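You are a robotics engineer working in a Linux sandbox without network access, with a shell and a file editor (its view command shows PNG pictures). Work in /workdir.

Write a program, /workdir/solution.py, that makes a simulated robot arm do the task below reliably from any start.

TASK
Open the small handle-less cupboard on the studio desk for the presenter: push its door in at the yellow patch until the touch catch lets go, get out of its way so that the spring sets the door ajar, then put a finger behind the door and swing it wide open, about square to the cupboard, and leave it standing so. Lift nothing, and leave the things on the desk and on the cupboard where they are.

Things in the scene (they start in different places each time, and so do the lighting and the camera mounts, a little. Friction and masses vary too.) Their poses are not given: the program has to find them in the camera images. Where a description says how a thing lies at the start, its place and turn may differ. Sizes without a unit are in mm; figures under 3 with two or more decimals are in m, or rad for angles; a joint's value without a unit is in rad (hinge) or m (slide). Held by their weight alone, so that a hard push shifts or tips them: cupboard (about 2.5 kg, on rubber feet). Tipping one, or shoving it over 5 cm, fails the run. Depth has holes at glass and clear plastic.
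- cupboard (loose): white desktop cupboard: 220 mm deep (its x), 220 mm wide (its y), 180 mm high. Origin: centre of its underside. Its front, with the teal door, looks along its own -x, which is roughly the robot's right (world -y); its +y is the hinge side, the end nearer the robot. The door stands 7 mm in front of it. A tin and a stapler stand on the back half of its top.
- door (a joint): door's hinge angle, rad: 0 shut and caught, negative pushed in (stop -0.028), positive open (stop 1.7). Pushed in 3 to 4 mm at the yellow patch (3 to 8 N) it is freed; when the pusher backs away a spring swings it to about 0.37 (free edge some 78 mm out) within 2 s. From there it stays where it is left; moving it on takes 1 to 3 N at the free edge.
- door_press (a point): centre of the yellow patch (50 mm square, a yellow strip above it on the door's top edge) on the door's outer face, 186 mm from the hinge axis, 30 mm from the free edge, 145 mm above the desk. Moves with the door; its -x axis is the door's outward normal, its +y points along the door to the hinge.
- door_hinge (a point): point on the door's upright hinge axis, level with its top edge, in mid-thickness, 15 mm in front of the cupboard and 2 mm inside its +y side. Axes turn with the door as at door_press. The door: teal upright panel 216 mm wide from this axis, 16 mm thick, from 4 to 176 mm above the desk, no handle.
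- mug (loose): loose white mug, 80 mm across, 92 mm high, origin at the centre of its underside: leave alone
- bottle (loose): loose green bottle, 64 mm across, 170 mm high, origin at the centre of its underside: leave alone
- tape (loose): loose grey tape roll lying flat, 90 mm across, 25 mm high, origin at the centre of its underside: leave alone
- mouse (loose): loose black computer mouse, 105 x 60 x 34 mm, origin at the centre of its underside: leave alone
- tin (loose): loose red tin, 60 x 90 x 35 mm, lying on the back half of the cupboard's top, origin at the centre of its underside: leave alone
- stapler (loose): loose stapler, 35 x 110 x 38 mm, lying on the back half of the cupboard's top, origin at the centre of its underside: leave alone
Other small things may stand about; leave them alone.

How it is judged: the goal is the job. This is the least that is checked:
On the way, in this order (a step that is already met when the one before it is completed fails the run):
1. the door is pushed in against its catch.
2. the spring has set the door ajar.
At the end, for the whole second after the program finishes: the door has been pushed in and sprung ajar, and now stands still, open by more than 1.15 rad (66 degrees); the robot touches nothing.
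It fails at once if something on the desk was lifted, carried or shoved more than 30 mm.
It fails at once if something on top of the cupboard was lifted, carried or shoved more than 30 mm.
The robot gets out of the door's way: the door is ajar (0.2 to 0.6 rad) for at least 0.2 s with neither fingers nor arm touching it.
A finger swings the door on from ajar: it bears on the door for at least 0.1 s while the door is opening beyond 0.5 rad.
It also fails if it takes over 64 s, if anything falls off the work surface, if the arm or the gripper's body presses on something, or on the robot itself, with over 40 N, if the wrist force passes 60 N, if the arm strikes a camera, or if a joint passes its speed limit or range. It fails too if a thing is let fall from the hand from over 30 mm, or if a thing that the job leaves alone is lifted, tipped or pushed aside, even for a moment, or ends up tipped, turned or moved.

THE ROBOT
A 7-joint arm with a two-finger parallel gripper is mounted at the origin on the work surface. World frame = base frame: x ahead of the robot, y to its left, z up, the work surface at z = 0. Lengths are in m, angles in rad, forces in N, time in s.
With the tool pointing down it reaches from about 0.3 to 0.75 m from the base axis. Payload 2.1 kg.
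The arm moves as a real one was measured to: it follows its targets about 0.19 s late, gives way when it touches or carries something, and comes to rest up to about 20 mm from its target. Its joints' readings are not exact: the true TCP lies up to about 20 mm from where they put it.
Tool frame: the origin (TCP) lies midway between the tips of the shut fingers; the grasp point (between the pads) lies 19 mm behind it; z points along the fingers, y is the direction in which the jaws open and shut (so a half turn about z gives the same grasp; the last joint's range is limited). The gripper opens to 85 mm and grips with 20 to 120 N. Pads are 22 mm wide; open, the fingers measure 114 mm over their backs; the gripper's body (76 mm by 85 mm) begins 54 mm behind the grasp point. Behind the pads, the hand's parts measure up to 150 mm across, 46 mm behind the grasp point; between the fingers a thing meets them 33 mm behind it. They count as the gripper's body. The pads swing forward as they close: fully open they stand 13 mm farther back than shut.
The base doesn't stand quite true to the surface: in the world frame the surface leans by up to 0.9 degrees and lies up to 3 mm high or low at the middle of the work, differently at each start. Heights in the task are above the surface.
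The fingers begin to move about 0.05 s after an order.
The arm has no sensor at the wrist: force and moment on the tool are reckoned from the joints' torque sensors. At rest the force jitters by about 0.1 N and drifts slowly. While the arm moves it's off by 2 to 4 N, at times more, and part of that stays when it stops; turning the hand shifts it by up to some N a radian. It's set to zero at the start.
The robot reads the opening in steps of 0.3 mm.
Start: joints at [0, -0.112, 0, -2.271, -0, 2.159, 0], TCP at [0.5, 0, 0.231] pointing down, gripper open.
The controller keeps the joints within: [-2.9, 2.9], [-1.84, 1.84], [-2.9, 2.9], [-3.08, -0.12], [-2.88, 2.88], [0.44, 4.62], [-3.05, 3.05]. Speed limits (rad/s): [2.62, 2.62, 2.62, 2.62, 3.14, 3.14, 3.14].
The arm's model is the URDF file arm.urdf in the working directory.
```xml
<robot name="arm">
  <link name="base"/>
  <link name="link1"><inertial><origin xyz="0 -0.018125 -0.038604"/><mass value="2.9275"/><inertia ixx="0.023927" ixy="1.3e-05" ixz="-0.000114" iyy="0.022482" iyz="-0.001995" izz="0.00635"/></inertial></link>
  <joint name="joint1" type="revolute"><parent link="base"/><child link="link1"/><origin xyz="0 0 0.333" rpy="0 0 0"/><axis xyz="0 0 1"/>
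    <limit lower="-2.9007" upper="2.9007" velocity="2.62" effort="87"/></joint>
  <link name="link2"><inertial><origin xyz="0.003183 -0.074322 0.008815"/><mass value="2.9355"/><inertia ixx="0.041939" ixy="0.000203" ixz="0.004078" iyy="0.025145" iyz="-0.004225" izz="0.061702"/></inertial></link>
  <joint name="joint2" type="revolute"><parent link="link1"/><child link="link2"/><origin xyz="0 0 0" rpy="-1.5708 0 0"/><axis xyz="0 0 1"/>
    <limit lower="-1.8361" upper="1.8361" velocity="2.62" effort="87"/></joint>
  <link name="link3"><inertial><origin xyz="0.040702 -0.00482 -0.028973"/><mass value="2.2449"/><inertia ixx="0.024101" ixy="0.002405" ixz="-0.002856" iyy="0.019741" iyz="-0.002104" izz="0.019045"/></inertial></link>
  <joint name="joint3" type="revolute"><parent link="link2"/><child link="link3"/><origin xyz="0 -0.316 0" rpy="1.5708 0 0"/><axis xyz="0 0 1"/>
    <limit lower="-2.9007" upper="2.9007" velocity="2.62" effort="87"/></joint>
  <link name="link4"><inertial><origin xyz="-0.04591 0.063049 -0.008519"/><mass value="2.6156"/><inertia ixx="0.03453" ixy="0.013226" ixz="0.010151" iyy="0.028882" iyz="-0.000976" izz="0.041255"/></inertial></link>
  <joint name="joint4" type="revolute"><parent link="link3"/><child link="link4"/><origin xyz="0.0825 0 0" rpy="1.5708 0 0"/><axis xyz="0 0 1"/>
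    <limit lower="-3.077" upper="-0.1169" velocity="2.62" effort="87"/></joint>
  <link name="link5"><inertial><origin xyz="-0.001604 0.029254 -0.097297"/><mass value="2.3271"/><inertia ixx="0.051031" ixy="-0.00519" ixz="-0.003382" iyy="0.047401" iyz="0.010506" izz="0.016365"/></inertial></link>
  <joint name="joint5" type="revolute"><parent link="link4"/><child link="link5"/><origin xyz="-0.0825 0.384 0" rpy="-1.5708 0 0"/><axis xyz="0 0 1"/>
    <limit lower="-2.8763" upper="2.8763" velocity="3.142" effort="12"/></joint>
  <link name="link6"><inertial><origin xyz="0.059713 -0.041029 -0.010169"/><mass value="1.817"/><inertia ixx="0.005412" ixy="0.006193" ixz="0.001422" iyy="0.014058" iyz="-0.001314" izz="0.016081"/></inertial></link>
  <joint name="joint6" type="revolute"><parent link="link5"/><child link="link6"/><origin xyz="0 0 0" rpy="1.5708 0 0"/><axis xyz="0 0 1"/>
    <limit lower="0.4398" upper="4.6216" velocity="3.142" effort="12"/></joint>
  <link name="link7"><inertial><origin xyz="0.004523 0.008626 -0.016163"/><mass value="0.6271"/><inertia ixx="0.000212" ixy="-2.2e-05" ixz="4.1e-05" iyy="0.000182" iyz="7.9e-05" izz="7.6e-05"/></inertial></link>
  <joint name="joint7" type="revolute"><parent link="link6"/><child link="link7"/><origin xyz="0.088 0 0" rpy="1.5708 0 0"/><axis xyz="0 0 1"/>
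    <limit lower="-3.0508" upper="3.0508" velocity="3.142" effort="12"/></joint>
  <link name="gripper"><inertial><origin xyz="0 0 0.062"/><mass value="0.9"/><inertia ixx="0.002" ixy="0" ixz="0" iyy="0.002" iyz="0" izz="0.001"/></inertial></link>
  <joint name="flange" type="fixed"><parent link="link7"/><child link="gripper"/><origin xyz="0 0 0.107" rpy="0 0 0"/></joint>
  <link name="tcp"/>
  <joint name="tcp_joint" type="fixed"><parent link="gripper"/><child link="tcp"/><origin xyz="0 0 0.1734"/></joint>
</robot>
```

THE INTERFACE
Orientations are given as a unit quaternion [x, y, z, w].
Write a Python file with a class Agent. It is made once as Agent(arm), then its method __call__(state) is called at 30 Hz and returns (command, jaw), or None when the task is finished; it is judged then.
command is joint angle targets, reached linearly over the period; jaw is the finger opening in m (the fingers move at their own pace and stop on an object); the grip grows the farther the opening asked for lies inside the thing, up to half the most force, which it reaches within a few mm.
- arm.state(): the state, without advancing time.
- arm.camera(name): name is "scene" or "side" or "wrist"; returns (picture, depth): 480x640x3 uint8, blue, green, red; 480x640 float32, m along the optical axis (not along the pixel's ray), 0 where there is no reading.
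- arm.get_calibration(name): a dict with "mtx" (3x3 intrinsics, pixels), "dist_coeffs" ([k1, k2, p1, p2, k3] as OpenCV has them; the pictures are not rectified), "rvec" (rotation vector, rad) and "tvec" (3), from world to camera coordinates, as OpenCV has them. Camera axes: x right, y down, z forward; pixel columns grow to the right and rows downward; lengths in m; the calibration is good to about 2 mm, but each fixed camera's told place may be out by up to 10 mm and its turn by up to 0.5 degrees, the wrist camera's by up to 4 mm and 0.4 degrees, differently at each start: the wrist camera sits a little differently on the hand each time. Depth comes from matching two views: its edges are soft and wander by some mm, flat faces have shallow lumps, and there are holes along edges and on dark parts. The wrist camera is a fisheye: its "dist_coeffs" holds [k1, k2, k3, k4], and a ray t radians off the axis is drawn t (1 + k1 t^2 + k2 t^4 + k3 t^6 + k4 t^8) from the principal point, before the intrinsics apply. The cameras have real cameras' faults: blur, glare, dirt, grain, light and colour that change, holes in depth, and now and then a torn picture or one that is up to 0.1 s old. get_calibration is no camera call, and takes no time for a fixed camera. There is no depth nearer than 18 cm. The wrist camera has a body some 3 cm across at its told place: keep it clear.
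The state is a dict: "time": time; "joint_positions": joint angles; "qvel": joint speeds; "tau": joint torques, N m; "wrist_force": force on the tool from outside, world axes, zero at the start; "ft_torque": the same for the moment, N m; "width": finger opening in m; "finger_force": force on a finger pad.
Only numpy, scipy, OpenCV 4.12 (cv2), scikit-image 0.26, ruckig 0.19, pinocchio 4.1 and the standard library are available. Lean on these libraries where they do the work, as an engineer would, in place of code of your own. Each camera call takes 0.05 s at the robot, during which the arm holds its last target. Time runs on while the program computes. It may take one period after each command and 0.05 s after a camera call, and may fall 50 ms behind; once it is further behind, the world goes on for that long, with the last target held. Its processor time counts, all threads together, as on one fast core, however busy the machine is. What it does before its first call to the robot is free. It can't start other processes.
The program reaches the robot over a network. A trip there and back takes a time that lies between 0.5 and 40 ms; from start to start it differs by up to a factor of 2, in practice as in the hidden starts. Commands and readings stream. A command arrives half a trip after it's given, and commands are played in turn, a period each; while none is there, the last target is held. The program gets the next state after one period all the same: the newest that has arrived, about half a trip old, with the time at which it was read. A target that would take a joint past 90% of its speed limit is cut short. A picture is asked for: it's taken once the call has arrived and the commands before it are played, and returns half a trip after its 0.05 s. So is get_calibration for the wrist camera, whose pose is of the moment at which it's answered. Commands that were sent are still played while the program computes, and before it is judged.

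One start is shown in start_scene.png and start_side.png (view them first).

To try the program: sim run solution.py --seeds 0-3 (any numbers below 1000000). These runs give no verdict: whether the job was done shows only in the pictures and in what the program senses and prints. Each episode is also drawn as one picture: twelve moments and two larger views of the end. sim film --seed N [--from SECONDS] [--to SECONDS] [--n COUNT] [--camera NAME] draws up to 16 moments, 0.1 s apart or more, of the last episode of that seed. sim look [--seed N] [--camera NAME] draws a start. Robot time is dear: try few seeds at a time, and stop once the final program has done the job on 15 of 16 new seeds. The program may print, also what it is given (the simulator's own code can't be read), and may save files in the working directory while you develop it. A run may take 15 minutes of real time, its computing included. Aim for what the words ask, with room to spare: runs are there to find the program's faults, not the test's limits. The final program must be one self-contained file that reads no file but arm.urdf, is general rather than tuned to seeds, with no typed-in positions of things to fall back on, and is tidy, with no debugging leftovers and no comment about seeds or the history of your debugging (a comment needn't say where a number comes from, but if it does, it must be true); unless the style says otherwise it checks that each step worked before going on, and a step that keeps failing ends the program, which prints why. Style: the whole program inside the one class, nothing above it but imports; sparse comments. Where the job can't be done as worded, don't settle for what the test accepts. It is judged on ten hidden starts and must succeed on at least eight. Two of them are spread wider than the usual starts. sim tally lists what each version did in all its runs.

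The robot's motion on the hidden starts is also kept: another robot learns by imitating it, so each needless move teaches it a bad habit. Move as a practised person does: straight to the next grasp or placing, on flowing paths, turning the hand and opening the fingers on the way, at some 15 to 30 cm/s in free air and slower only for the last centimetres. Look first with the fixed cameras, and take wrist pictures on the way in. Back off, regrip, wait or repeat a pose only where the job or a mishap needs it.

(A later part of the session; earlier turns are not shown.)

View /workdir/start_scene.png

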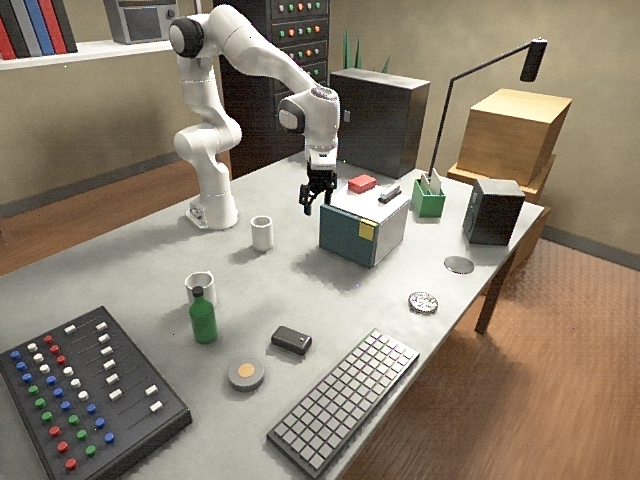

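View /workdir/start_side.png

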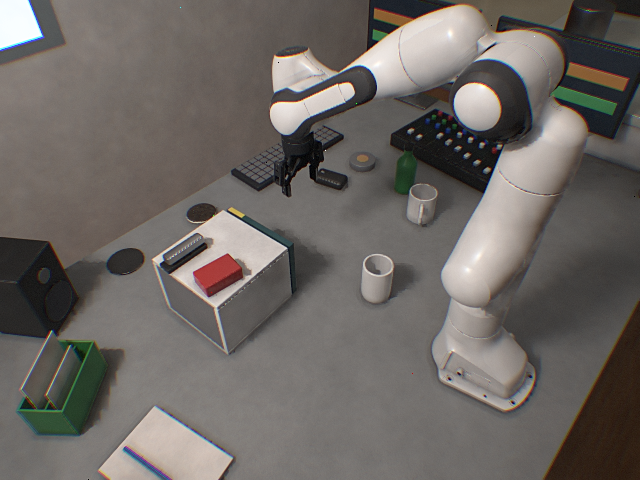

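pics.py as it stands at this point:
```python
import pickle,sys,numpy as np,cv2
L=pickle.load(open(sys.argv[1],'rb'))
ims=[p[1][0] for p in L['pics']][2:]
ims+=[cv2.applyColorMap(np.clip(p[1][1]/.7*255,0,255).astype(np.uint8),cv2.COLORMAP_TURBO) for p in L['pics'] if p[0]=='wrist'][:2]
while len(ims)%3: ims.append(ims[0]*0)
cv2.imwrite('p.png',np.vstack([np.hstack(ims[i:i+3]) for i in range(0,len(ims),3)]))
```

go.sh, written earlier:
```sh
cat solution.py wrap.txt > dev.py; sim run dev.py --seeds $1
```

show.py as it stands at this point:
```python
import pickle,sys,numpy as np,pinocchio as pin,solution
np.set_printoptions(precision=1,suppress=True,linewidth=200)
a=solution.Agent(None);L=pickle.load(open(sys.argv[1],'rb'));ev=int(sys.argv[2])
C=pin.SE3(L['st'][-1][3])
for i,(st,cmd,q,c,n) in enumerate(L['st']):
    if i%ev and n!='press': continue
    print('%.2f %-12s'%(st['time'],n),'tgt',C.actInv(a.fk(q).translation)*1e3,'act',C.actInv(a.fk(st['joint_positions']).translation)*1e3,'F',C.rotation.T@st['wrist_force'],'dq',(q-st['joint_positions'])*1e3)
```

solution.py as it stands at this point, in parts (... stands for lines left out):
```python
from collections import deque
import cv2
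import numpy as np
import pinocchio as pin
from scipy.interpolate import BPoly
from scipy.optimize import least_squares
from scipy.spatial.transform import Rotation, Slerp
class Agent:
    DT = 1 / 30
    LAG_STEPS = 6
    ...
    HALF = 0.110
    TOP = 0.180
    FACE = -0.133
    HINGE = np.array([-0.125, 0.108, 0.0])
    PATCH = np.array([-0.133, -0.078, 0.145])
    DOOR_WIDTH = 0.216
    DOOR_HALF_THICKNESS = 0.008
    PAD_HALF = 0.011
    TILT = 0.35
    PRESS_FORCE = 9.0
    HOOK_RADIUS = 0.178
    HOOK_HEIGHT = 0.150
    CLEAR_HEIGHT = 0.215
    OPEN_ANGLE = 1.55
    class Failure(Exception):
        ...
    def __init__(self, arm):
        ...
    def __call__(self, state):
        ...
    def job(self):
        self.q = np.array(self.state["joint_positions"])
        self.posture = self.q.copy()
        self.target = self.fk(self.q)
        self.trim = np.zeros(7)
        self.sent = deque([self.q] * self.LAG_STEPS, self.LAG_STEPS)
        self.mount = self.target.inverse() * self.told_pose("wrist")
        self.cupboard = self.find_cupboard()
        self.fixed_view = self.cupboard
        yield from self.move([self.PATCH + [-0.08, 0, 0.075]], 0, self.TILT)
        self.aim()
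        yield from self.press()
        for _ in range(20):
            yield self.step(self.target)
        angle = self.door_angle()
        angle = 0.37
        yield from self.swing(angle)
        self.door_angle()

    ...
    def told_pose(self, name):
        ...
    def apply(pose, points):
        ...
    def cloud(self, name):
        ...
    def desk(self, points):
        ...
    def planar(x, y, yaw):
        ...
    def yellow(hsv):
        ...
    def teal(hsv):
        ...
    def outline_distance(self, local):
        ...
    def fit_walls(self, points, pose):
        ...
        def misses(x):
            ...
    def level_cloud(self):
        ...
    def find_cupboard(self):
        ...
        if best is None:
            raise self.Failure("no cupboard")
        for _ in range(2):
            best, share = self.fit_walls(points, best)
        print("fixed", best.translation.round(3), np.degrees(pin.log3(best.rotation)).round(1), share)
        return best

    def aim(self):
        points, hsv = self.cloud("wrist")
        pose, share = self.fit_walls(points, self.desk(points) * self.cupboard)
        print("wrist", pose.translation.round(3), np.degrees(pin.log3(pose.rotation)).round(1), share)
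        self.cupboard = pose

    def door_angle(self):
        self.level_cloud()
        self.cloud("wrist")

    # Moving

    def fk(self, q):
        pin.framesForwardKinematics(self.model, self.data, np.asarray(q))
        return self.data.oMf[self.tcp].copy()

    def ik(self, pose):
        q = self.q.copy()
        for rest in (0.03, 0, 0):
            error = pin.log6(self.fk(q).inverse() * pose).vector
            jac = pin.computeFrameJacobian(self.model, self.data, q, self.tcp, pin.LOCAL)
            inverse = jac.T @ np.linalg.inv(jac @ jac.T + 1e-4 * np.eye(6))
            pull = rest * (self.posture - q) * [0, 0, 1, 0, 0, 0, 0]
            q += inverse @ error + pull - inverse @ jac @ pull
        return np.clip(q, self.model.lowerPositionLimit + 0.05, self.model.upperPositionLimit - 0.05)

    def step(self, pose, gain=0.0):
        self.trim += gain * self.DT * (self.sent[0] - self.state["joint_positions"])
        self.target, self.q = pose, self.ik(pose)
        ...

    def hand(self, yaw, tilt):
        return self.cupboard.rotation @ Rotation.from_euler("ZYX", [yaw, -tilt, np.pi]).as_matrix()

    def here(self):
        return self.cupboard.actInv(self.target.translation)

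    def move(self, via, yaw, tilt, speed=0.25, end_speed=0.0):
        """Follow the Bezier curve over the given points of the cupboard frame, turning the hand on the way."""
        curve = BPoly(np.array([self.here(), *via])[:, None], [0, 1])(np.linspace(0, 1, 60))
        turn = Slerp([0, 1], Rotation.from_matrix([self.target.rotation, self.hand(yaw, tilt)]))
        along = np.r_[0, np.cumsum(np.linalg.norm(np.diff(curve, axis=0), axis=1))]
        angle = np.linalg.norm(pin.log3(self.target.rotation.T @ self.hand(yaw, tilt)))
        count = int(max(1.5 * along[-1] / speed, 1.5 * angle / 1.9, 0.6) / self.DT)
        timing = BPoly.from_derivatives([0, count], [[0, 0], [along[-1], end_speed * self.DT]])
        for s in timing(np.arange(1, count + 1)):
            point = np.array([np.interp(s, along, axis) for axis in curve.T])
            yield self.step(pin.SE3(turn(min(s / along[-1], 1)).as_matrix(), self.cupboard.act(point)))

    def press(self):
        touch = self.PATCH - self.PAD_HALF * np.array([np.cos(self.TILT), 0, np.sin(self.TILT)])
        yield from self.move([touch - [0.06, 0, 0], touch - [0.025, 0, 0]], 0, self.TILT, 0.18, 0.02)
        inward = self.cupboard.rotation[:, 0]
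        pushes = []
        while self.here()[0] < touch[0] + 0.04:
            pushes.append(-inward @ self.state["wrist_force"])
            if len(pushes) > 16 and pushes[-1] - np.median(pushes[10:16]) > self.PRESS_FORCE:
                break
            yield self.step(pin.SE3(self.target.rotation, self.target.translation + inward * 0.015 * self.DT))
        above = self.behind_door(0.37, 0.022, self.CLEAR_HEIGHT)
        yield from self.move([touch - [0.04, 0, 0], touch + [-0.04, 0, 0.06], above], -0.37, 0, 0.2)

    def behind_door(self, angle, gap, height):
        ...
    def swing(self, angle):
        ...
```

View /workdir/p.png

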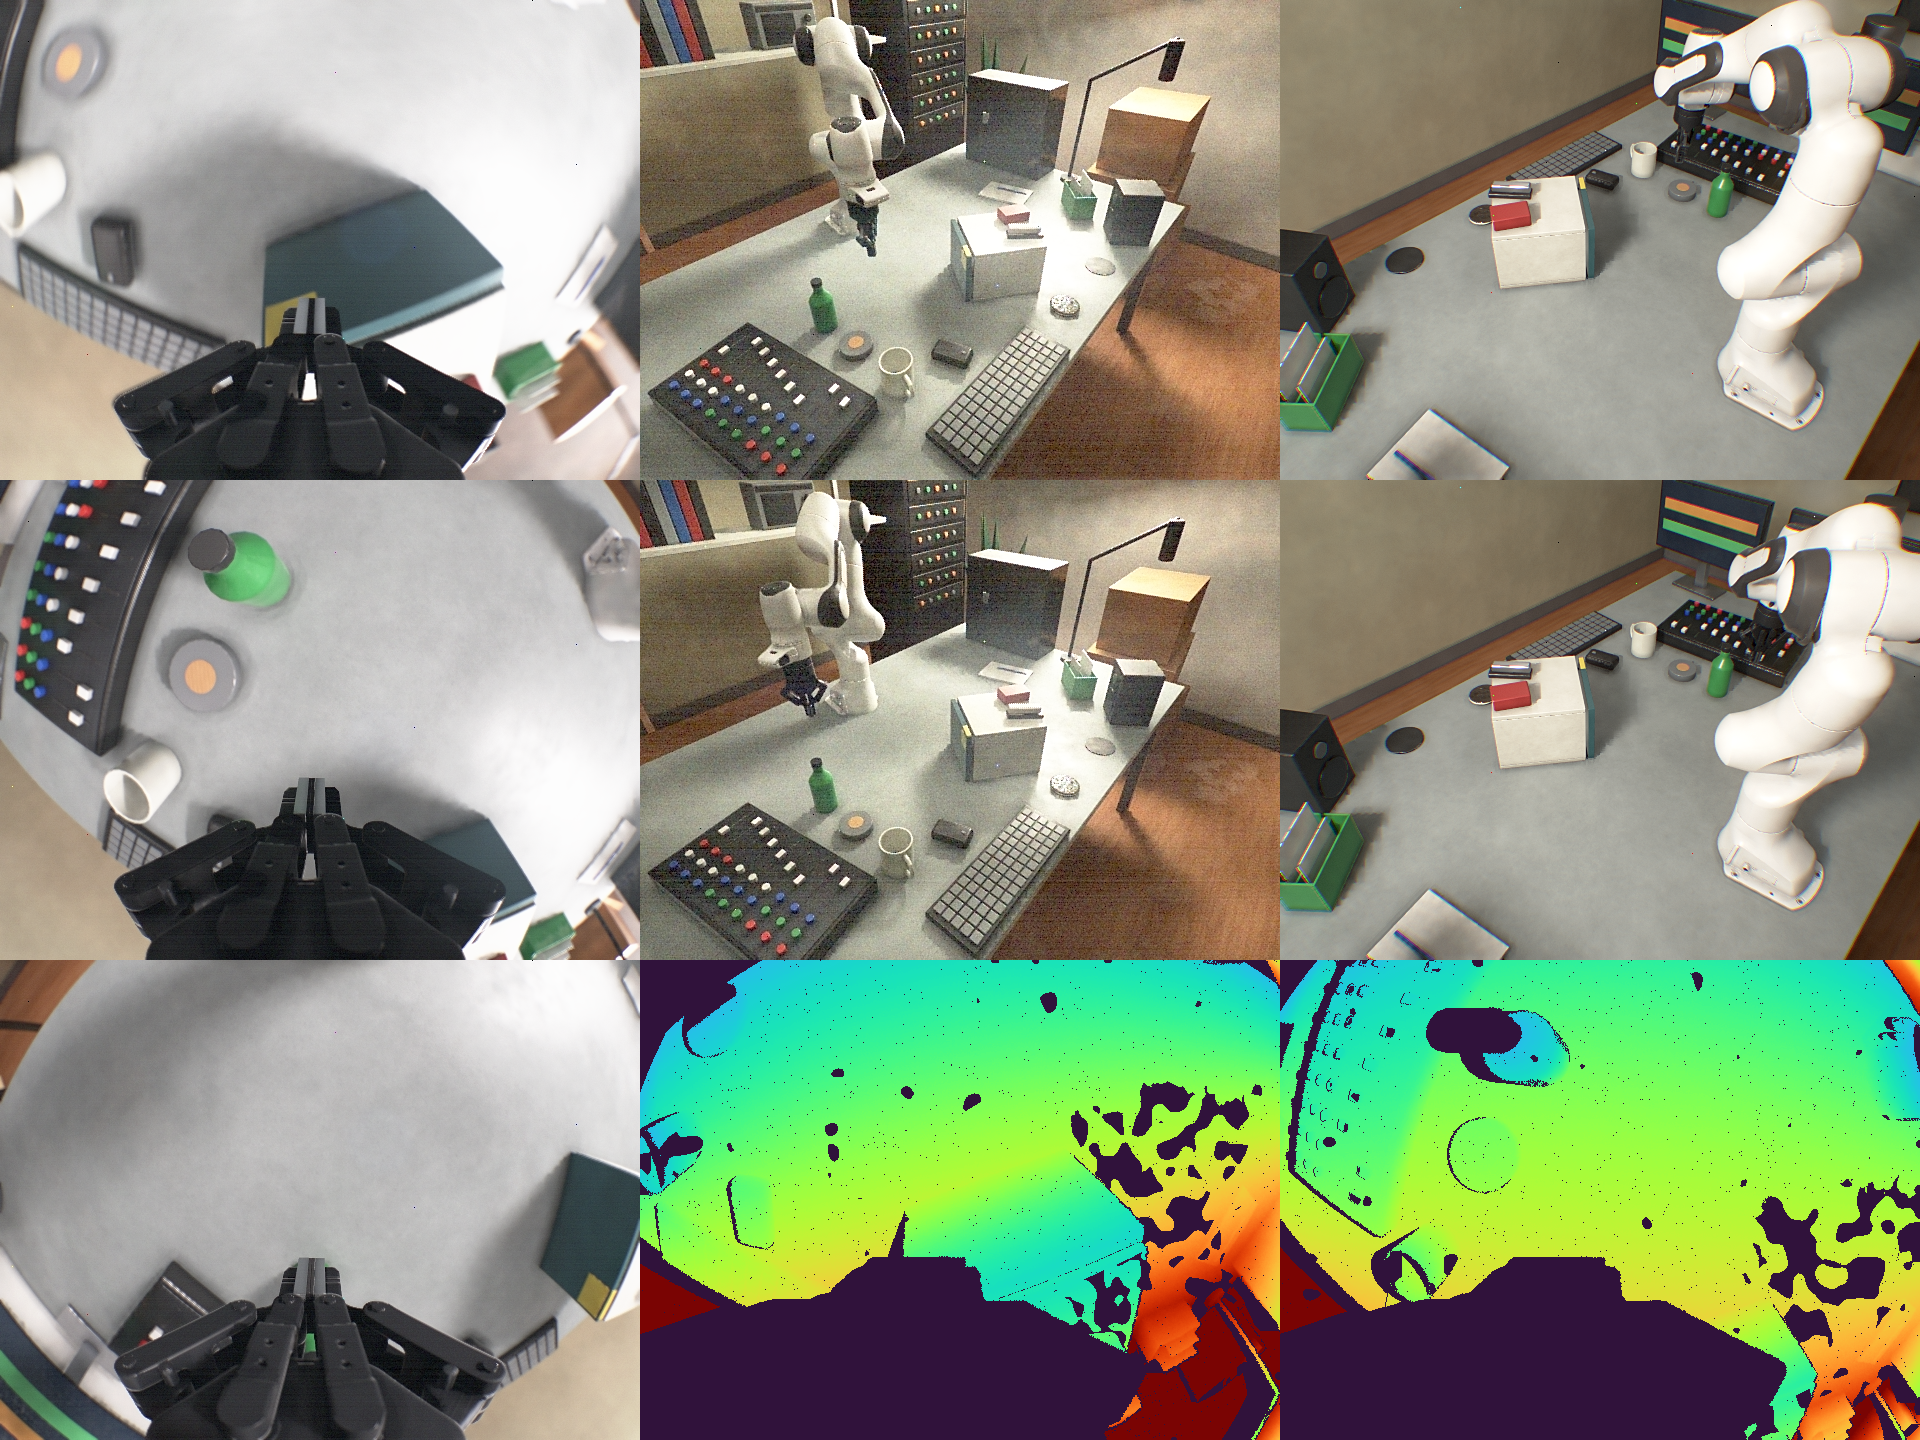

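```bash
cd /workdir; python - <<'E'
s=open('solution.py').read()
a=s.index('    def aim(self):');b=s.index('    def door_angle')
s=s[:a]+'''    def aim(self):
        """Place the door as the wrist camera sees it, which takes out the error of the joint readings."""
        points, _ = self.cloud("wrist")
        guess = self.desk(points) * self.cupboard
        local = self.apply(guess.inverse(), points) - [self.FACE, 0, 0]
        x, y = local[(abs(local - [0, 0, 0.09]) < [0.055, 0.16, 0.07]).all(1), :2].T
        if len(x) < 300:
            return False
        line = np.array([0, np.median(x)])
        for band in (0.02, 0.01, 0.005, 0.004):
            near = abs(x - np.polyval(line, y)) < band
            if near.sum() < 200:
                return False
            line = np.polyfit(y[near], x[near], 1)
        low, high = np.percentile(y[near], [0.5, 99.5])
        middle = (low + high) / 2
        print("wrist", line.round(3), round(middle, 3), round(high - low, 3), near.sum(), len(x), guess.translation[2].round(3))
        if abs(high - low - self.DOOR_WIDTH) > 0.035 or abs(line[0]) > 0.2:
            return False
        face = self.planar(self.FACE + np.polyval(line, middle), middle, -np.arctan(line[0]))
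        self.cupboard = guess * face * self.planar(-self.FACE, 0, 0)
        return True

'''+s[b:]
s=s.replace("        self.aim()\n","        if not self.aim():\n            raise self.Failure('aim')\n")
s=s.replace("self.trim = np.zeros(7)","self.trim = np.zeros(3)").replace("deque([self.q] * self","deque([self.target.translation.copy()] * self")
a=s.index('    def step(');b=s.index('    def hand(')
s=s[:a]+'''    def step(self, pose, gain=2.0):
        """Command a pose, trimmed by how far the hand has been missing its recent targets."""
        miss = self.sent[0] - self.fk(self.state["joint_positions"]).translation
        self.trim = np.clip(self.trim + self.DT * np.dot(gain, miss), -0.02, 0.02)
        self.sent.append(pose.translation.copy())
        self.target = pose
        self.q = self.ik(pin.SE3(pose.rotation, pose.translation + self.trim))
        return self.q, 0.0

'''+s[b:]
a=s.index('        count = int(max(1.5');b=s.index('    def press(')
s=s[:a]+'''        turning = max(angle / 1.3, 0.4)
        duration = max(1.7 * along[-1] / speed, turning + lead)
        count = int(np.ceil(duration / self.DT))
        travel = BPoly.from_derivatives([0, 1], [[0, 0], [along[-1], end_speed * duration, 0]])
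        for u in np.arange(1, count + 1) / count:
            point = np.array([np.interp(travel(u), along, axis) for axis in curve.T])
            w = min(u * duration / (duration - lead), 1)
            yield self.step(pin.SE3(turn(w * w * (3 - 2 * w)).as_matrix(), self.cupboard.act(point)))

'''+s[b:]
s=s.replace("end_speed=0.0):","end_speed=0.0, lead=0.0):").replace("0.075]], 0, self.TILT)","0.075]], 0, self.TILT, 0.28, lead=0.25)")
s=s.replace("touch - [0.025, 0, 0]], 0, self.TILT, 0.18, 0.02)","touch - [0.02, 0, 0]], 0, self.TILT, 0.2, 0.02)")
s=s.replace("inward * 0.015 * self.DT))","inward * 0.02 * self.DT), 2 * (np.eye(3) - np.outer(inward, inward)))")
s=s.replace("len(pushes) > 16 and pushes[-1] - np.median(pushes[10:16])","len(pushes) > 14 and pushes[-1] - np.median(pushes[6:14])")
open('solution.py','w').write(s)
E
sed -i "s/s.q.copy(),None/s.target.translation.copy(),None/" wrap.txt
sed -i "s/C.actInv(a.fk(q).translation)/C.actInv(q)/; s/,'dq'.*/)/" show.py
rm logs/*; sh go.sh 0; python show.py logs/*.pkl 3;python pics.py logs/*.pkl
```

View /workdir/p.png

```text
seed 0: ran (11.76 s)
  peaks (forces smoothed over 0.04 s; joint_speed as a share of its limit): {'wrist_N': 27.0, 'joint_speed': 0.77}
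  printed:
    cand 51.63251876831055 [0.25007795 0.23652048] 6 37
    cand 141.63251876831055 [0.25007795 0.23652048] 0 0
    fixed [0.595 0.09  0.   ] [ 0.   0.  52.3] 0.9770723104056437
    wrist [-0.024 -0.01 ] -0.022 0.21 3889 3898 0.001
    logs/3696322592.pkl
seed 0 drawn, picture: /workdir/pics/film_10_0.png
1 run
0.00 move         tgt [-122.    30.9  228.7] act [-121.4   31.5  228.8] F [0. 0. 0.]
0.30 move         tgt [-129.    23.   227.4] act [-121.4   31.5  228.7] F [-0.2  0.   0. ]
0.40 move         tgt [-141.5    9.2  225.1] act [-121.5   31.4  228.7] F [ 0.  -0.1  0.4]
0.50 move         tgt [-156.4   -7.2  222.3] act [-123.2   28.4  228.4] F [ 0.9  1.3 -0.5]
0.60 move         tgt [-171.3  -23.8  219.6] act [-128.1   17.7  226.2] F [1.2 1.7 0.1]
0.70 move         tgt [-184.6  -38.4  217.2] act [-139.9    2.   222.2] F [ 0.6  2.4 -0.4]
0.80 move         tgt [-195.   -49.9  215.2] act [-159.   -14.7  218.7] F [-0.3  2.  -0.2]
0.90 move         tgt [-202.1  -57.7  213.9] act [-180.  -29.  217.] F [-0.6  1.7  0.5]
1.00 move         tgt [-205.9  -62.   213.2] act [-199.6  -41.9  215.5] F [-2.8  3.  -0. ]
1.10 move         tgt [-207.2  -63.4  213. ] act [-216.8  -54.7  213. ] F [-4.1  2.7 -0.2]
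1.20 press/move   tgt [-207.2  -63.7  212.2] act [-226.1  -63.8  210.4] F [-3.4  2.7 -0.5]
1.39 press/move   tgt [-206.5  -65.6  202.5] act [-222.1  -70.7  208.2] F [-2.8  3.7 -1.3]
1.49 press/move   tgt [-204.1  -68.9  186.3] act [-216.4  -70.7  208. ] F [-3.2  2.8  0. ]
1.59 press/move   tgt [-198.9  -72.5  168.5] act [-211.2  -68.8  205.9] F [-3.   3.9  0.9]
1.69 press/move   tgt [-190.4  -75.5  153.6] act [-206.4  -67.   199.4] F [-3.9  4.3  0.6]
1.79 press/move   tgt [-179.7  -77.2  145. ] act [-201.3  -69.1  187.5] F [-3.5  3.4  0.8]
1.89 press/move   tgt [-170.9  -77.9  141.9] act [-194.7  -71.8  170.3] F [-3.1  3.   0.2]
1.99 press/move   tgt [-165.8  -78.   141.3] act [-186.2  -72.8  151.8] F [-3.4  3.3 -1.2]
2.09 press/move   tgt [-163.3  -78.   141.2] act [-176.4  -73.2  137. ] F [-3.4  4.2 -1.7]
2.12 press        tgt [-162.7  -78.   141.2] act [-173.3  -73.5  133.5] F [-3.6  4.3 -2.4]
2.16 press        tgt [-162.   -78.   141.2] act [-170.3  -73.8  130.6] F [-2.4  3.7 -1.7]
2.19 press        tgt [-161.3  -78.   141.2] act [-167.6  -74.2  128.5] F [-3.1  3.2 -0.5]
2.23 press        tgt [-160.7  -78.   141.2] act [-165.3  -74.7  127. ] F [-3.8  4.8 -0.9]
2.26 press        tgt [-160.   -78.   141.2] act [-163.4  -75.2  126.1] F [-3.8  4.5 -0.6]
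2.29 press        tgt [-159.3  -78.   141.2] act [-161.8  -75.8  125.7] F [-3.4  5.2 -0.5]
2.33 press        tgt [-158.7  -78.   141.2] act [-160.4  -76.5  125.9] F [-3.7  3.8 -0.7]
2.36 press        tgt [-158.   -78.   141.2] act [-159.4  -77.3  126.4] F [-3.7  3.8 -1.8]
2.39 press        tgt [-157.3  -78.   141.2] act [-158.5  -78.2  127.3] F [-3.9  4.  -1.7]
2.42 press        tgt [-156.7  -78.   141.2] act [-157.8  -79.2  128.3] F [-4.1  4.1 -0.5]
2.46 press        tgt [-156.   -78.   141.2] act [-157.1  -80.3  129.3] F [-3.5  3.7 -0.5]
2.49 press        tgt [-155.3  -78.   141.2] act [-156.4  -81.3  130.4] F [-4.2  3.  -1.6]
2.52 press        tgt [-154.7  -78.   141.2] act [-155.7  -82.2  131.3] F [-4.   3.  -0.3]
2.56 press        tgt [-154.   -78.   141.2] act [-155.   -83.   132.2] F [-3.6  2.9 -0.2]
2.59 press        tgt [-153.3  -78.   141.2] act [-154.2  -83.7  133.1] F [-3.2  3.1 -0.4]
2.62 press        tgt [-152.7  -78.   141.2] act [-153.5  -84.2  133.8] F [-3.6  2.9 -0.5]
2.66 press        tgt [-152.   -78.   141.2] act [-152.6  -84.6  134.4] F [-3.6  3.  -0.3]
2.69 press        tgt [-151.3  -78.   141.2] act [-151.8  -84.9  135. ] F [-4.   3.3 -0.5]
2.73 press        tgt [-150.7  -78.   141.2] act [-151.   -85.1  135.4] F [-4.1  3.4 -1.2]
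2.76 press        tgt [-150.   -78.   141.2] act [-150.2  -85.1  135.8] F [-3.9  3.1 -0.8]
2.79 press        tgt [-149.3  -78.   141.2] act [-149.3  -85.1  136.1] F [-3.7  3.6 -0.4]
2.83 press        tgt [-148.7  -78.   141.2] act [-148.4  -84.9  136.4] F [-4.4  3.2  0. ]
2.86 press        tgt [-148.   -78.   141.2] act [-147.5  -84.7  136.6] F [-4.4  3.6 -0.2]
2.89 press        tgt [-147.3  -78.   141.2] act [-146.6  -84.5  136.8] F [-4.1  3.  -0.3]
2.92 press        tgt [-146.7  -78.   141.2] act [-145.7  -84.1  136.9] F [-3.5  2.7 -0.7]
2.96 press        tgt [-146.   -78.   141.2] act [-144.8  -83.8  137. ] F [-3.3  2.8  0.2]
2.99 press        tgt [-145.3  -78.   141.2] act [-143.9  -83.4  137.2] F [-3.2  3.4 -0.5]
3.02 press        tgt [-144.7  -78.   141.2] act [-143.1  -83.   137.3] F [-3.4  2.9 -0.9]
3.06 press        tgt [-144.   -78.   141.2] act [-142.2  -82.6  137.5] F [-2.3  2.2 -1.1]
3.09 press        tgt [-143.3  -78.   141.2] act [-141.7  -82.3  137.7] F [-4.3  0.5 -2.4]
3.12 press        tgt [-142.7  -78.   141.2] act [-141.8  -82.4  137.7] F [-3.8  1.2 -1.9]
3.16 press        tgt [-142.   -78.   141.2] act [-141.8  -82.4  137.7] F [-4.2  1.5 -2. ]
3.19 press        tgt [-141.3  -78.   141.2] act [-141.7  -82.3  137.8] F [-4.9  1.  -2.4]
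3.23 press        tgt [-140.7  -78.   141.2] act [-141.7  -82.3  137.8] F [-4.9  0.7 -1.8]
3.26 press        tgt [-140.   -78.   141.2] act [-141.6  -82.2  137.8] F [-4.8  0.7 -1.7]
3.29 press        tgt [-139.3  -78.   141.2] act [-141.6  -82.2  137.8] F [-5.3  0.6 -1.9]
3.33 press        tgt [-138.7  -78.   141.2] act [-141.6  -82.2  137.9] F [-5.5  0.5 -2.1]
3.36 press        tgt [-138.   -78.   141.2] act [-141.5  -82.1  137.9] F [-6.1  0.4 -2.3]
3.39 press        tgt [-137.3  -78.   141.2] act [-141.5  -82.1  137.9] F [-6.1  0.2 -2.2]
3.42 press        tgt [-136.7  -78.   141.2] act [-141.5  -82.   138. ] F [-6.5  0.  -2.5]
3.46 press        tgt [-136.   -78.   141.2] act [-141.5  -82.   138. ] F [-6.5  0.6 -2.1]
3.49 press        tgt [-135.3  -78.   141.2] act [-141.3  -81.9  138.1] F [-6.7  0.9 -2.2]
3.52 press        tgt [-134.7  -78.   141.2] act [-141.2  -81.8  138.1] F [-6.4  0.8 -2.3]
3.56 press        tgt [-134.   -78.   141.2] act [-140.9  -81.7  138.2] F [-6.8  0.9 -2.3]
3.59 press        tgt [-133.3  -78.   141.2] act [-140.5  -81.6  138.4] F [-7.3  0.5 -3.2]
3.62 press        tgt [-132.7  -78.   141.2] act [-140.4  -81.6  138.4] F [-7.9  0.2 -3.6]
3.66 press        tgt [-132.   -78.   141.2] act [-140.3  -81.6  138.4] F [-8.   0.1 -3.4]
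3.69 press        tgt [-131.3  -78.   141.2] act [-140.3  -81.6  138.4] F [-8.   0.3 -3.5]
3.73 press        tgt [-130.7  -78.   141.2] act [-140.2  -81.6  138.4] F [-8.3  0.2 -3.7]
3.76 press        tgt [-130.   -78.   141.2] act [-139.9  -81.6  138.4] F [-8.1  0.1 -3.9]
3.79 press        tgt [-129.3  -78.   141.2] act [-139.7  -81.6  138.5] F [-8.4 -0.3 -3.8]
3.83 press        tgt [-128.7  -78.   141.2] act [-139.5  -81.6  138.5] F [-8.7 -0.4 -4. ]
3.86 press        tgt [-128.   -78.   141.2] act [-139.1  -81.6  138.6] F [-9.1 -0.7 -3.8]
3.89 press        tgt [-127.3  -78.   141.2] act [-138.8  -81.6  138.6] F [-8.9 -0.7 -4.1]
3.92 press        tgt [-126.7  -78.   141.2] act [-138.5  -81.5  138.7] F [-9.  -0.3 -4.1]
3.96 press        tgt [-126.   -78.   141.2] act [-138.1  -81.5  138.7] F [-9.2 -0.5 -3.9]
3.99 press        tgt [-125.3  -78.   141.2] act [-137.8  -81.5  138.7] F [-9.  -0.2 -3.8]
4.03 press        tgt [-124.7  -78.   141.2] act [-137.5  -81.5  138.8] F [-8.8 -0.2 -4. ]
4.06 press        tgt [-124.   -78.   141.2] act [-137.1  -81.4  138.8] F [-8.8 -0.  -4. ]
4.09 press        tgt [-123.3  -78.   141.2] act [-136.8  -81.4  138.9] F [-8.9 -0.  -4.2]
4.12 press        tgt [-122.7  -78.   141.2] act [-136.6  -81.4  138.9] F [-9.3 -1.  -4.2]
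4.16 press        tgt [-122.   -78.   141.2] act [-136.3  -81.4  139. ] F [-9.2 -1.  -4.5]
4.19 press        tgt [-121.3  -78.   141.2] act [-136.   -81.4  139. ] F [-9.4 -0.5 -4.7]
4.22 press        tgt [-120.7  -78.   141.2] act [-135.7  -81.4  139. ] F [-9.1 -1.4 -4.6]
4.26 press        tgt [-120.   -78.   141.2] act [-135.5  -81.4  139.1] F [-9.3 -2.2 -5.1]
4.29 press        tgt [-119.3  -78.   141.2] act [-135.2  -81.4  139.1] F [-9.5 -1.8 -5.5]
4.33 press        tgt [-118.7  -78.   141.2] act [-135.1  -81.4  139.1] F [-10.8  -1.4  -5.6]
4.36 press        tgt [-118.   -78.   141.2] act [-135.2  -81.4  139.1] F [-10.6  -1.5  -5.6]
4.39 press        tgt [-117.3  -78.   141.2] act [-135.2  -81.4  139.1] F [-11.3  -1.4  -5.2]
4.42 press        tgt [-116.7  -78.   141.2] act [-135.1  -81.4  139.1] F [-11.4  -1.2  -4.9]
4.46 press        tgt [-116.   -78.   141.2] act [-135.1  -81.4  139.1] F [-11.9  -1.4  -4.5]
4.49 press        tgt [-115.3  -78.   141.2] act [-135.1  -81.4  139.1] F [-12.1  -1.3  -4.5]
4.53 press        tgt [-114.7  -78.   141.2] act [-135.   -81.4  139.1] F [-12.5  -1.4  -4.1]
4.56 press        tgt [-114.   -78.   141.2] act [-135.   -81.4  139.1] F [-12.6  -1.5  -4.4]
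4.59 press/move   tgt [-114.7  -78.   141.2] act [-135.   -81.4  139.1] F [-13.   -1.5  -4.3]
4.69 press/move   tgt [-124.1  -78.   141.7] act [-134.9  -81.4  139.2] F [-13.9  -1.3  -4.3]
4.79 press/move   tgt [-140.4  -78.   144.8] act [-134.   -81.   139.2] F [-12.7  -1.2  -5. ]
4.89 press/move   tgt [-158.1  -77.9  154.1] act [-133.7  -80.6  139.6] F [-8.7  0.1 -5.2]
4.99 press/move   tgt [-169.9  -77.4  170.5] act [-134.2  -80.5  141.4] F [-5.8  3.5 -3.4]
5.09 press/move   tgt [-171.4  -76.5  188.7] act [-136.4  -79.8  147.9] F [-3.4  3.5 -2.1]
5.19 press/move   tgt [-166.   -75.3  202.5] act [-142.8  -77.4  160.9] F [-4.6  2.7 -0.6]
5.29 press/move   tgt [-158.9  -74.1  210.3] act [-150.6  -73.5  179.9] F [-2.6  3.2 -1. ]
5.39 press/move   tgt [-153.8  -73.2  213.7] act [-155.6  -69.9  201.9] F [-2.9  2.4 -0.2]
5.49 press/move   tgt [-151.5  -72.8  214.8] act [-156.4  -66.5  220.3] F [-3.1  2.3  0.5]
5.59 press/move   tgt [-151.1  -72.8  215. ] act [-154.   -63.8  230.8] F [-2.8  3.7  0.5]
5.69              tgt [-151.1  -72.8  215. ] act [-151.4  -61.8  234.4] F [-2.8  2.7 -0.4]
5.79              tgt [-151.1  -72.8  215. ] act [-149.8  -61.9  233.3] F [-1.2  3.1 -0.2]
5.89              tgt [-151.1  -72.8  215. ] act [-149.7  -63.2  228.8] F [-1.8  2.  -0.5]
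5.99              tgt [-151.1  -72.8  215. ] act [-149.7  -63.9  223.4] F [-1.2  3.2 -0.2]
6.09              tgt [-151.1  -72.8  215. ] act [-149.9  -65.   218.8] F [-1.   3.4 -2.1]
6.19              tgt [-151.1  -72.8  215. ] act [-150.5  -66.5  215.7] F [-1.7  2.3 -0.9]
6.29 swing/move   tgt [-151.1  -72.8  213.8] act [-151.   -68.3  213.9] F [-1.5  2.6 -1. ]
6.67 swing/move   tgt [-151.1  -72.8  199.6] act [-151.2  -72.6  213.8] F [-1.7  3.3 -0.2]
6.77 swing/move   tgt [-151.1  -72.8  179.6] act [-151.2  -72.5  213.6] F [-1.9  3.5 -0. ]
6.87 swing/move   tgt [-151.1  -72.8  162.5] act [-151.5  -72.3  210.1] F [-1.4  4.8  0.5]
6.97 swing/move   tgt [-151.1  -72.8  152.8] act [-151.   -74.   199.6] F [-2.6  3.2  0.9]
7.07 swing/move   tgt [-151.1  -72.8  150.1] act [-150.6  -75.5  181.6] F [-1.9  3.6  0. ]
7.17 swing        tgt [-151.9  -72.7  150. ] act [-150.8  -75.8  161.6] F [-1.1  2.6 -0.2]
7.27 swing        tgt [-155.8  -72.1  150. ] act [-148.5  -77.5  159.1] F [-2.   6.   6.8]
7.37 swing        tgt [-162.5  -70.8  150. ] act [-148.6  -77.6  158.8] F [-1.7  5.5 11.1]
7.47 swing        tgt [-171.8  -68.6  150. ] act [-148.9  -77.6  158.6] F [-1.2  5.2 13.3]
7.57 swing        tgt [-183.1  -65.2  150. ] act [-150.7  -77.2  158.4] F [ 0.4  6.5 15.8]
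7.67 swing        tgt [-195.8  -60.4  150. ] act [-156.4  -76.   158.2] F [ 1.5  7.4 16.9]
7.77 swing        tgt [-209.6  -53.9  150. ] act [-166.3  -73.6  158. ] F [ 2.1  7.4 18.1]
7.87 swing        tgt [-223.8  -45.6  150. ] act [-179.4  -69.5  157.7] F [ 2.6  7.9 19.9]
7.97 swing        tgt [-237.8  -35.6  150. ] act [-194.3  -63.6  157.5] F [ 2.6  8.2 20.8]
8.07 swing        tgt [-251.2  -24.   150. ] act [-210.1  -55.9  156.6] F [ 3.3  7.  17.9]
8.17 swing        tgt [-263.5  -11.1  150. ] act [-227.5  -46.7  153.7] F [ 3.   5.2 14.8]
8.27 swing        tgt [-274.3    2.8  150. ] act [-246.1  -35.6  148.8] F [ 3.3  3.9 11.8]
8.37 swing        tgt [-283.4   17.1  150. ] act [-264.1  -22.3  143.3] F [2.8 1.5 8.5]
8.47 swing        tgt [-290.8   31.4  150. ] act [-279.1   -8.   138.7] F [ 3.1 -0.1  7. ]
8.57 swing        tgt [-296.4   45.   150. ] act [-290.2    6.5  136.1] F [ 3.1 -0.6  6.9]
8.67 swing        tgt [-300.5   57.4  150. ] act [-298.    21.1  136. ] F [ 2.8 -0.5  5.6]
8.77 swing        tgt [-303.3   68.1  150. ] act [-302.7   35.   138.2] F [ 2.8 -2.9  6. ]
8.87 swing        tgt [-304.9   76.6  150. ] act [-304.8   47.4  142.1] F [ 3.4 -2.8  6.7]
8.97 swing        tgt [-305.9   82.5  150. ] act [-305.4   58.7  146.4] F [ 2.4 -3.9  7.3]
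9.07 swing        tgt [-306.2   85.3  150. ] act [-305.3   68.4  150.1] F [ 2.3 -4.2  7.6]
9.17 swing/move   tgt [-305.6   82.1  150.6] act [-305.1   76.5  152.8] F [ 4.5 -4.2  7.2]
9.27 swing/move   tgt [-303.7   73.1  161.5] act [-305.1   82.4  154.3] F [ 4.3 -3.9  8.3]
9.37 swing/move   tgt [-302.8   68.3  180.6] act [-305.    85.   155.4] F [ 6.3 -4.1  4.7]
9.47 swing/move   tgt [-302.3   66.2  199.8] act [-304.3   84.6  157. ] F [ 5.4 -3.   3. ]
9.57 swing/move   tgt [-302.2   65.5  215.2] act [-304.5   83.7  162.7] F [ 3.1 -1.9  1.3]
9.67 swing/move   tgt [-302.2   65.3  225. ] act [-306.1   83.1  173.1] F [-1.6 -3.1 -0.9]
9.77 swing/move   tgt [-302.2   65.3  229.3] act [-306.9   80.3  187.9] F [-0.7 -1.8 -0.7]
9.87 swing/move   tgt [-302.2   65.3  230. ] act [-306.9   76.2  205.1] F [ 0.2 -2.3 -1.2]
9.97 swing        tgt [-302.2   65.3  230. ] act [-306.6   72.2  220.3] F [-1.3 -2.8 -0.3]
10.07 swing        tgt [-302.2   65.3  230. ] act [-306.3   69.1  230.7] F [ 1.  -2.7 -0.1]
10.17              tgt [-302.2   65.3  230. ] act [-305.9   67.   235.8] F [ 1.6 -3.2 -0.4]
```

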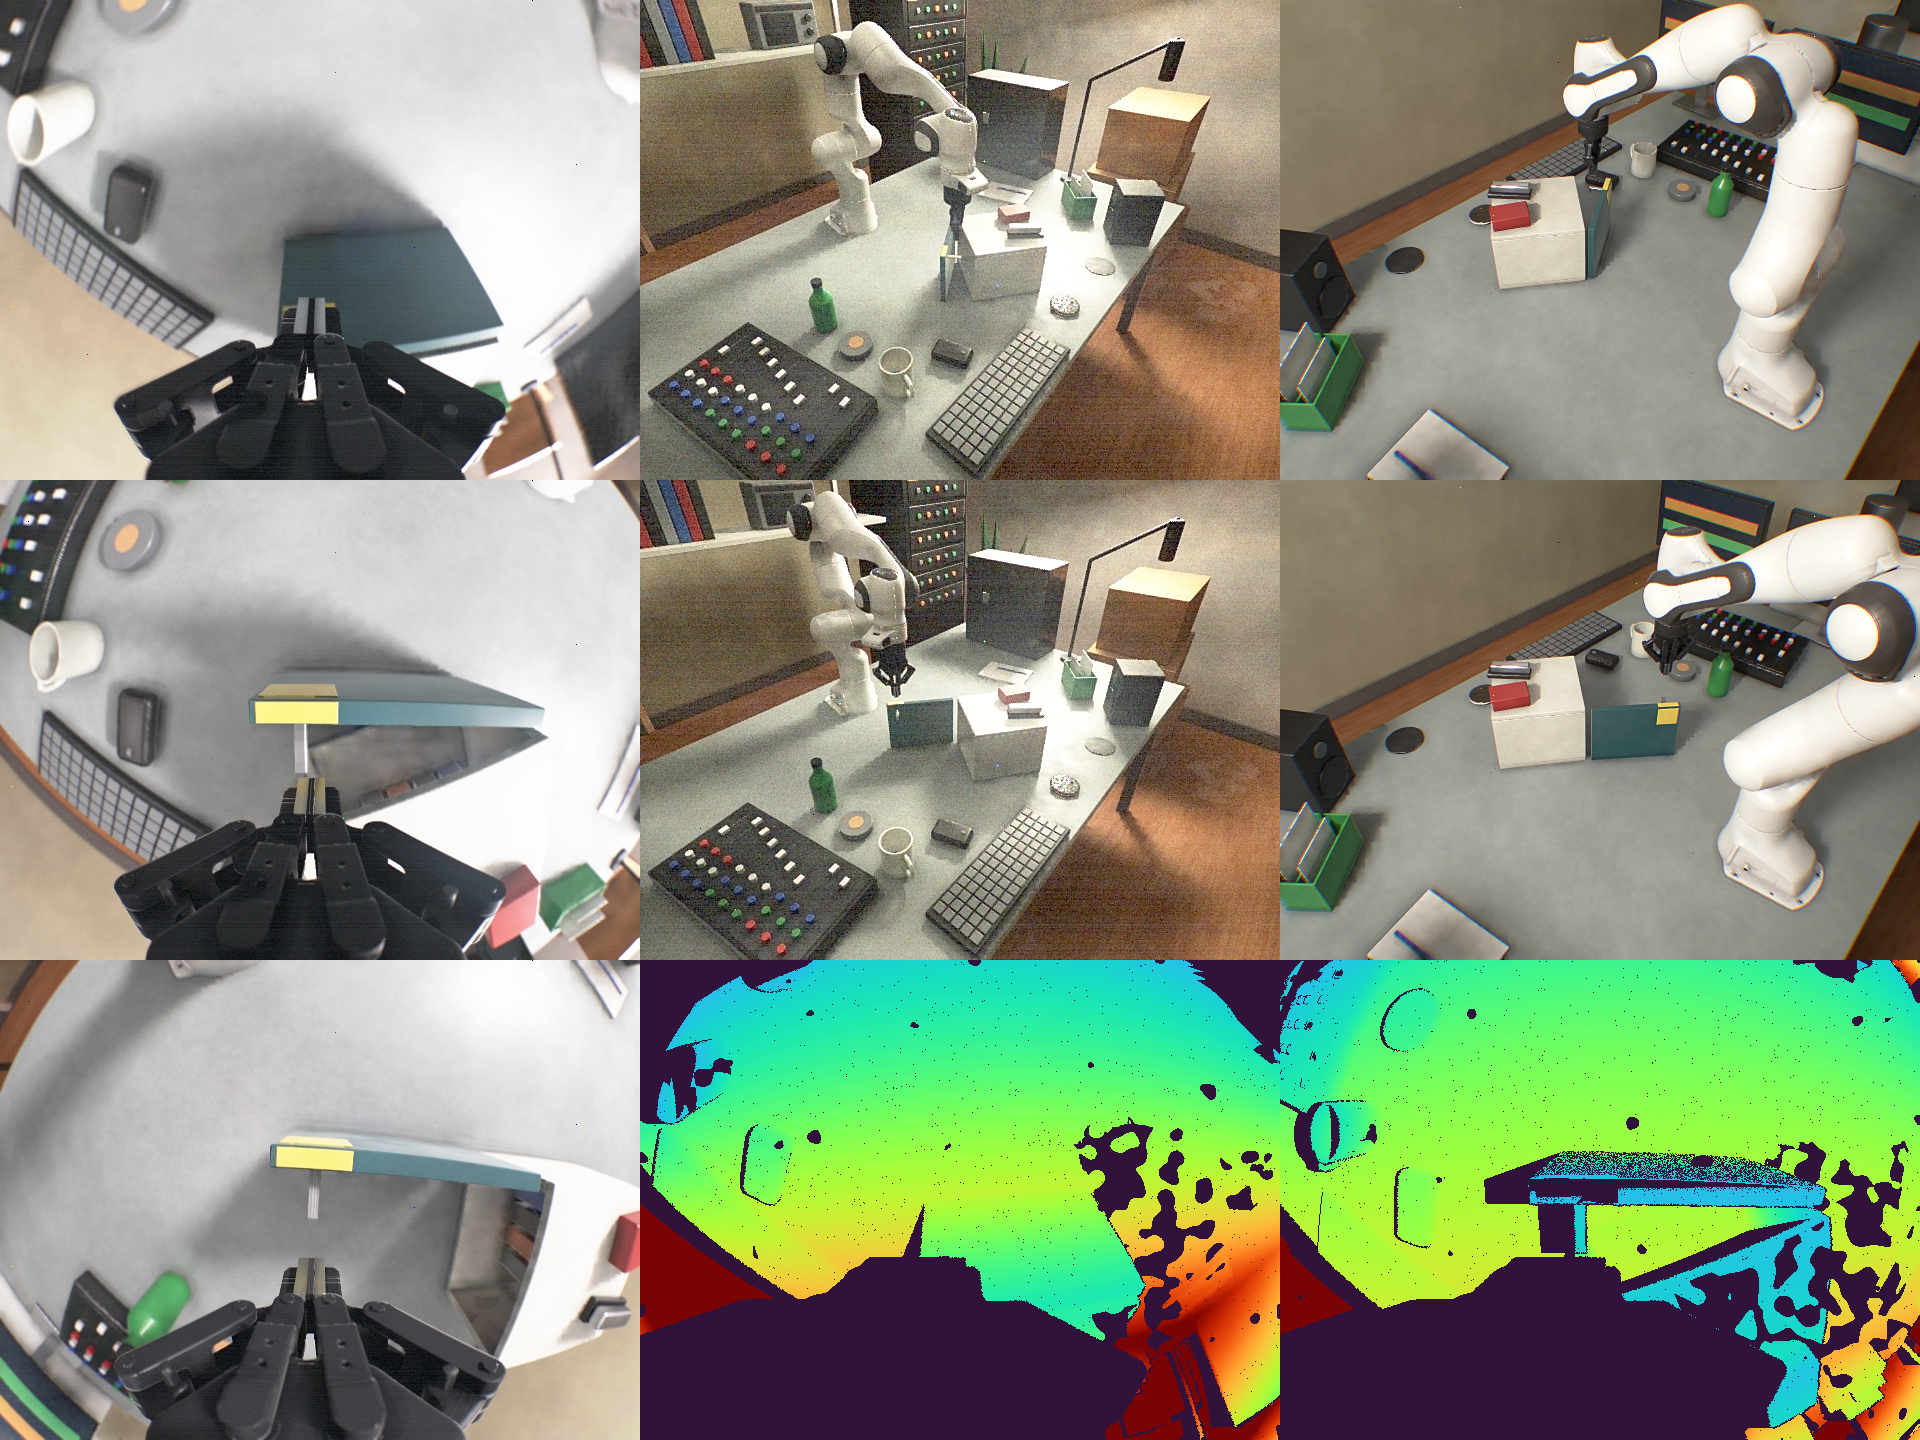

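```bash
cd /workdir; cat > ana.py <<'E'
import pickle,sys,numpy as np,pinocchio as pin,solution,cv2
from scipy.optimize import least_squares
np.set_printoptions(precision=3,suppress=True,linewidth=200)
L=pickle.load(open(sys.argv[1],'rb'))
S=L['st'][:-1];t=np.array([s[0]['time'] for s in S]);Q=np.array([s[0]['joint_positions'] for s in S]);V=np.array([s[0]['qvel'] for s in S]);U=np.array([s[1] for s in S])
m=(t<3)|((t>5.2)&(t<7.1))|(t>9.6);A=np.gradient(V,t,axis=0)
for j in range(7):
  for d in (1,2,3):
    X=np.c_[V[:,j],A[:,j],np.tanh(V[:,j]/.01),np.ones(len(t))];y=np.roll(U[:,j],d)-Q[:,j];k=m&(abs(V[:,j])>.02);k[:4]=0
    c=np.linalg.lstsq(X[k],y[k],rcond=None)[0];print(j,d,c,(X[k]@c-y[k]).std().round(4),end=' | ')
  print()
class Arm:
    def get_calibration(s,n): return L['cal'][n]
    def camera(s,n): return s.p[1]
    def state(s): return s.p[2]
arm=Arm();a=solution.Agent(arm);a.mount=a.fk(S[0][0]['joint_positions']).inverse()*a.told_pose('wrist')
C=pin.SE3(S[-1][3]);ims=[]
for p in L['pics']:
  if p[0]=='wrist':
    arm.p=p;P,h=a.cloud('wrist');l=a.apply(C.inverse(),P);print(p[2]['time'],np.median(l[abs(l[:,2])<.02,2]))
    l=l[(l[:,2]>.05)&(abs(l[:,0]+.15)<.25)&(abs(l[:,1])<.2)];l=l[np.argsort(l[:,2])]
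    im=np.zeros((600,750),np.uint8);im[((.2-l[:,1])*1500).astype(int),((l[:,0]+.4)*1500).astype(int)]=np.clip((l[:,2]-.1)*2500,30,255);im=cv2.applyColorMap(cv2.dilate(im,np.ones((2,2))),cv2.COLORMAP_TURBO)
    for an in (0,.37,1.55):
      q=np.array([a.HINGE+a.planar(0,0,-an).act(np.array([x,y,0.])) for x,y in((-.008,0),(.008,0),(.008,-.216),(-.008,-.216))])
      cv2.polylines(im,[np.c_[(q[:,0]+.4)*1500,(.2-q[:,1])*1500].astype(np.int32)],True,(255,255,255))
    ims.append(im)
    d=l-a.HINGE;r=np.hypot(d[:,0],d[:,1]);th=np.arctan2(-d[:,0],-d[:,1]);k=(abs(r-.186)<.02)&(th>.18)&(th<.28)
    if k.any():print('peg',np.percentile(l[k,2],[10,50,90]),np.percentile(r[k],[5,95]))
cv2.imwrite('p.png',np.hstack(ims))
E
python ana.py logs/*.pkl
```

View /workdir/p.png

```text
0 1 [ 0.145  0.015  0.008 -0.006] 0.0054 | 0 2 [ 0.117  0.012  0.009 -0.006] 0.0048 | 0 3 [ 0.088  0.01   0.01  -0.005] 0.0044 | 
1 1 [0.151 0.03  0.02  0.005] 0.0087 | 1 2 [0.151 0.026 0.017 0.003] 0.0071 | 1 3 [0.147 0.022 0.015 0.002] 0.0062 | 
2 1 [0.164 0.024 0.015 0.004] 0.0083 | 2 2 [0.155 0.019 0.011 0.005] 0.0071 | 2 3 [0.14  0.014 0.008 0.007] 0.0061 | 
3 1 [0.196 0.023 0.014 0.009] 0.0118 | 3 2 [0.173 0.017 0.016 0.006] 0.0114 | 3 3 [0.145 0.011 0.018 0.004] 0.0113 | 
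4 1 [ 0.191  0.02   0.027 -0.002] 0.0098 | 4 2 [ 0.172  0.015  0.023 -0.001] 0.0064 | 4 3 [ 0.149  0.01   0.02  -0.001] 0.0043 | 
5 1 [ 0.175  0.018  0.031 -0.01 ] 0.0068 | 5 2 [ 0.158  0.014  0.03  -0.008] 0.0062 | 5 3 [ 0.138  0.01   0.029 -0.007] 0.0061 | 
6 1 [ 0.248  0.022  0.022 -0.007] 0.0613 | 6 2 [ 0.225  0.016  0.017 -0.006] 0.0504 | 6 3 [ 0.2    0.011  0.014 -0.006] 0.0422 | 
1.2917 6.236057429945784e-05
6.5667 0.0026319200149108723
peg [0.163 0.164 0.164] [0.184 0.191]
10.4417 0.007028869633914069
```

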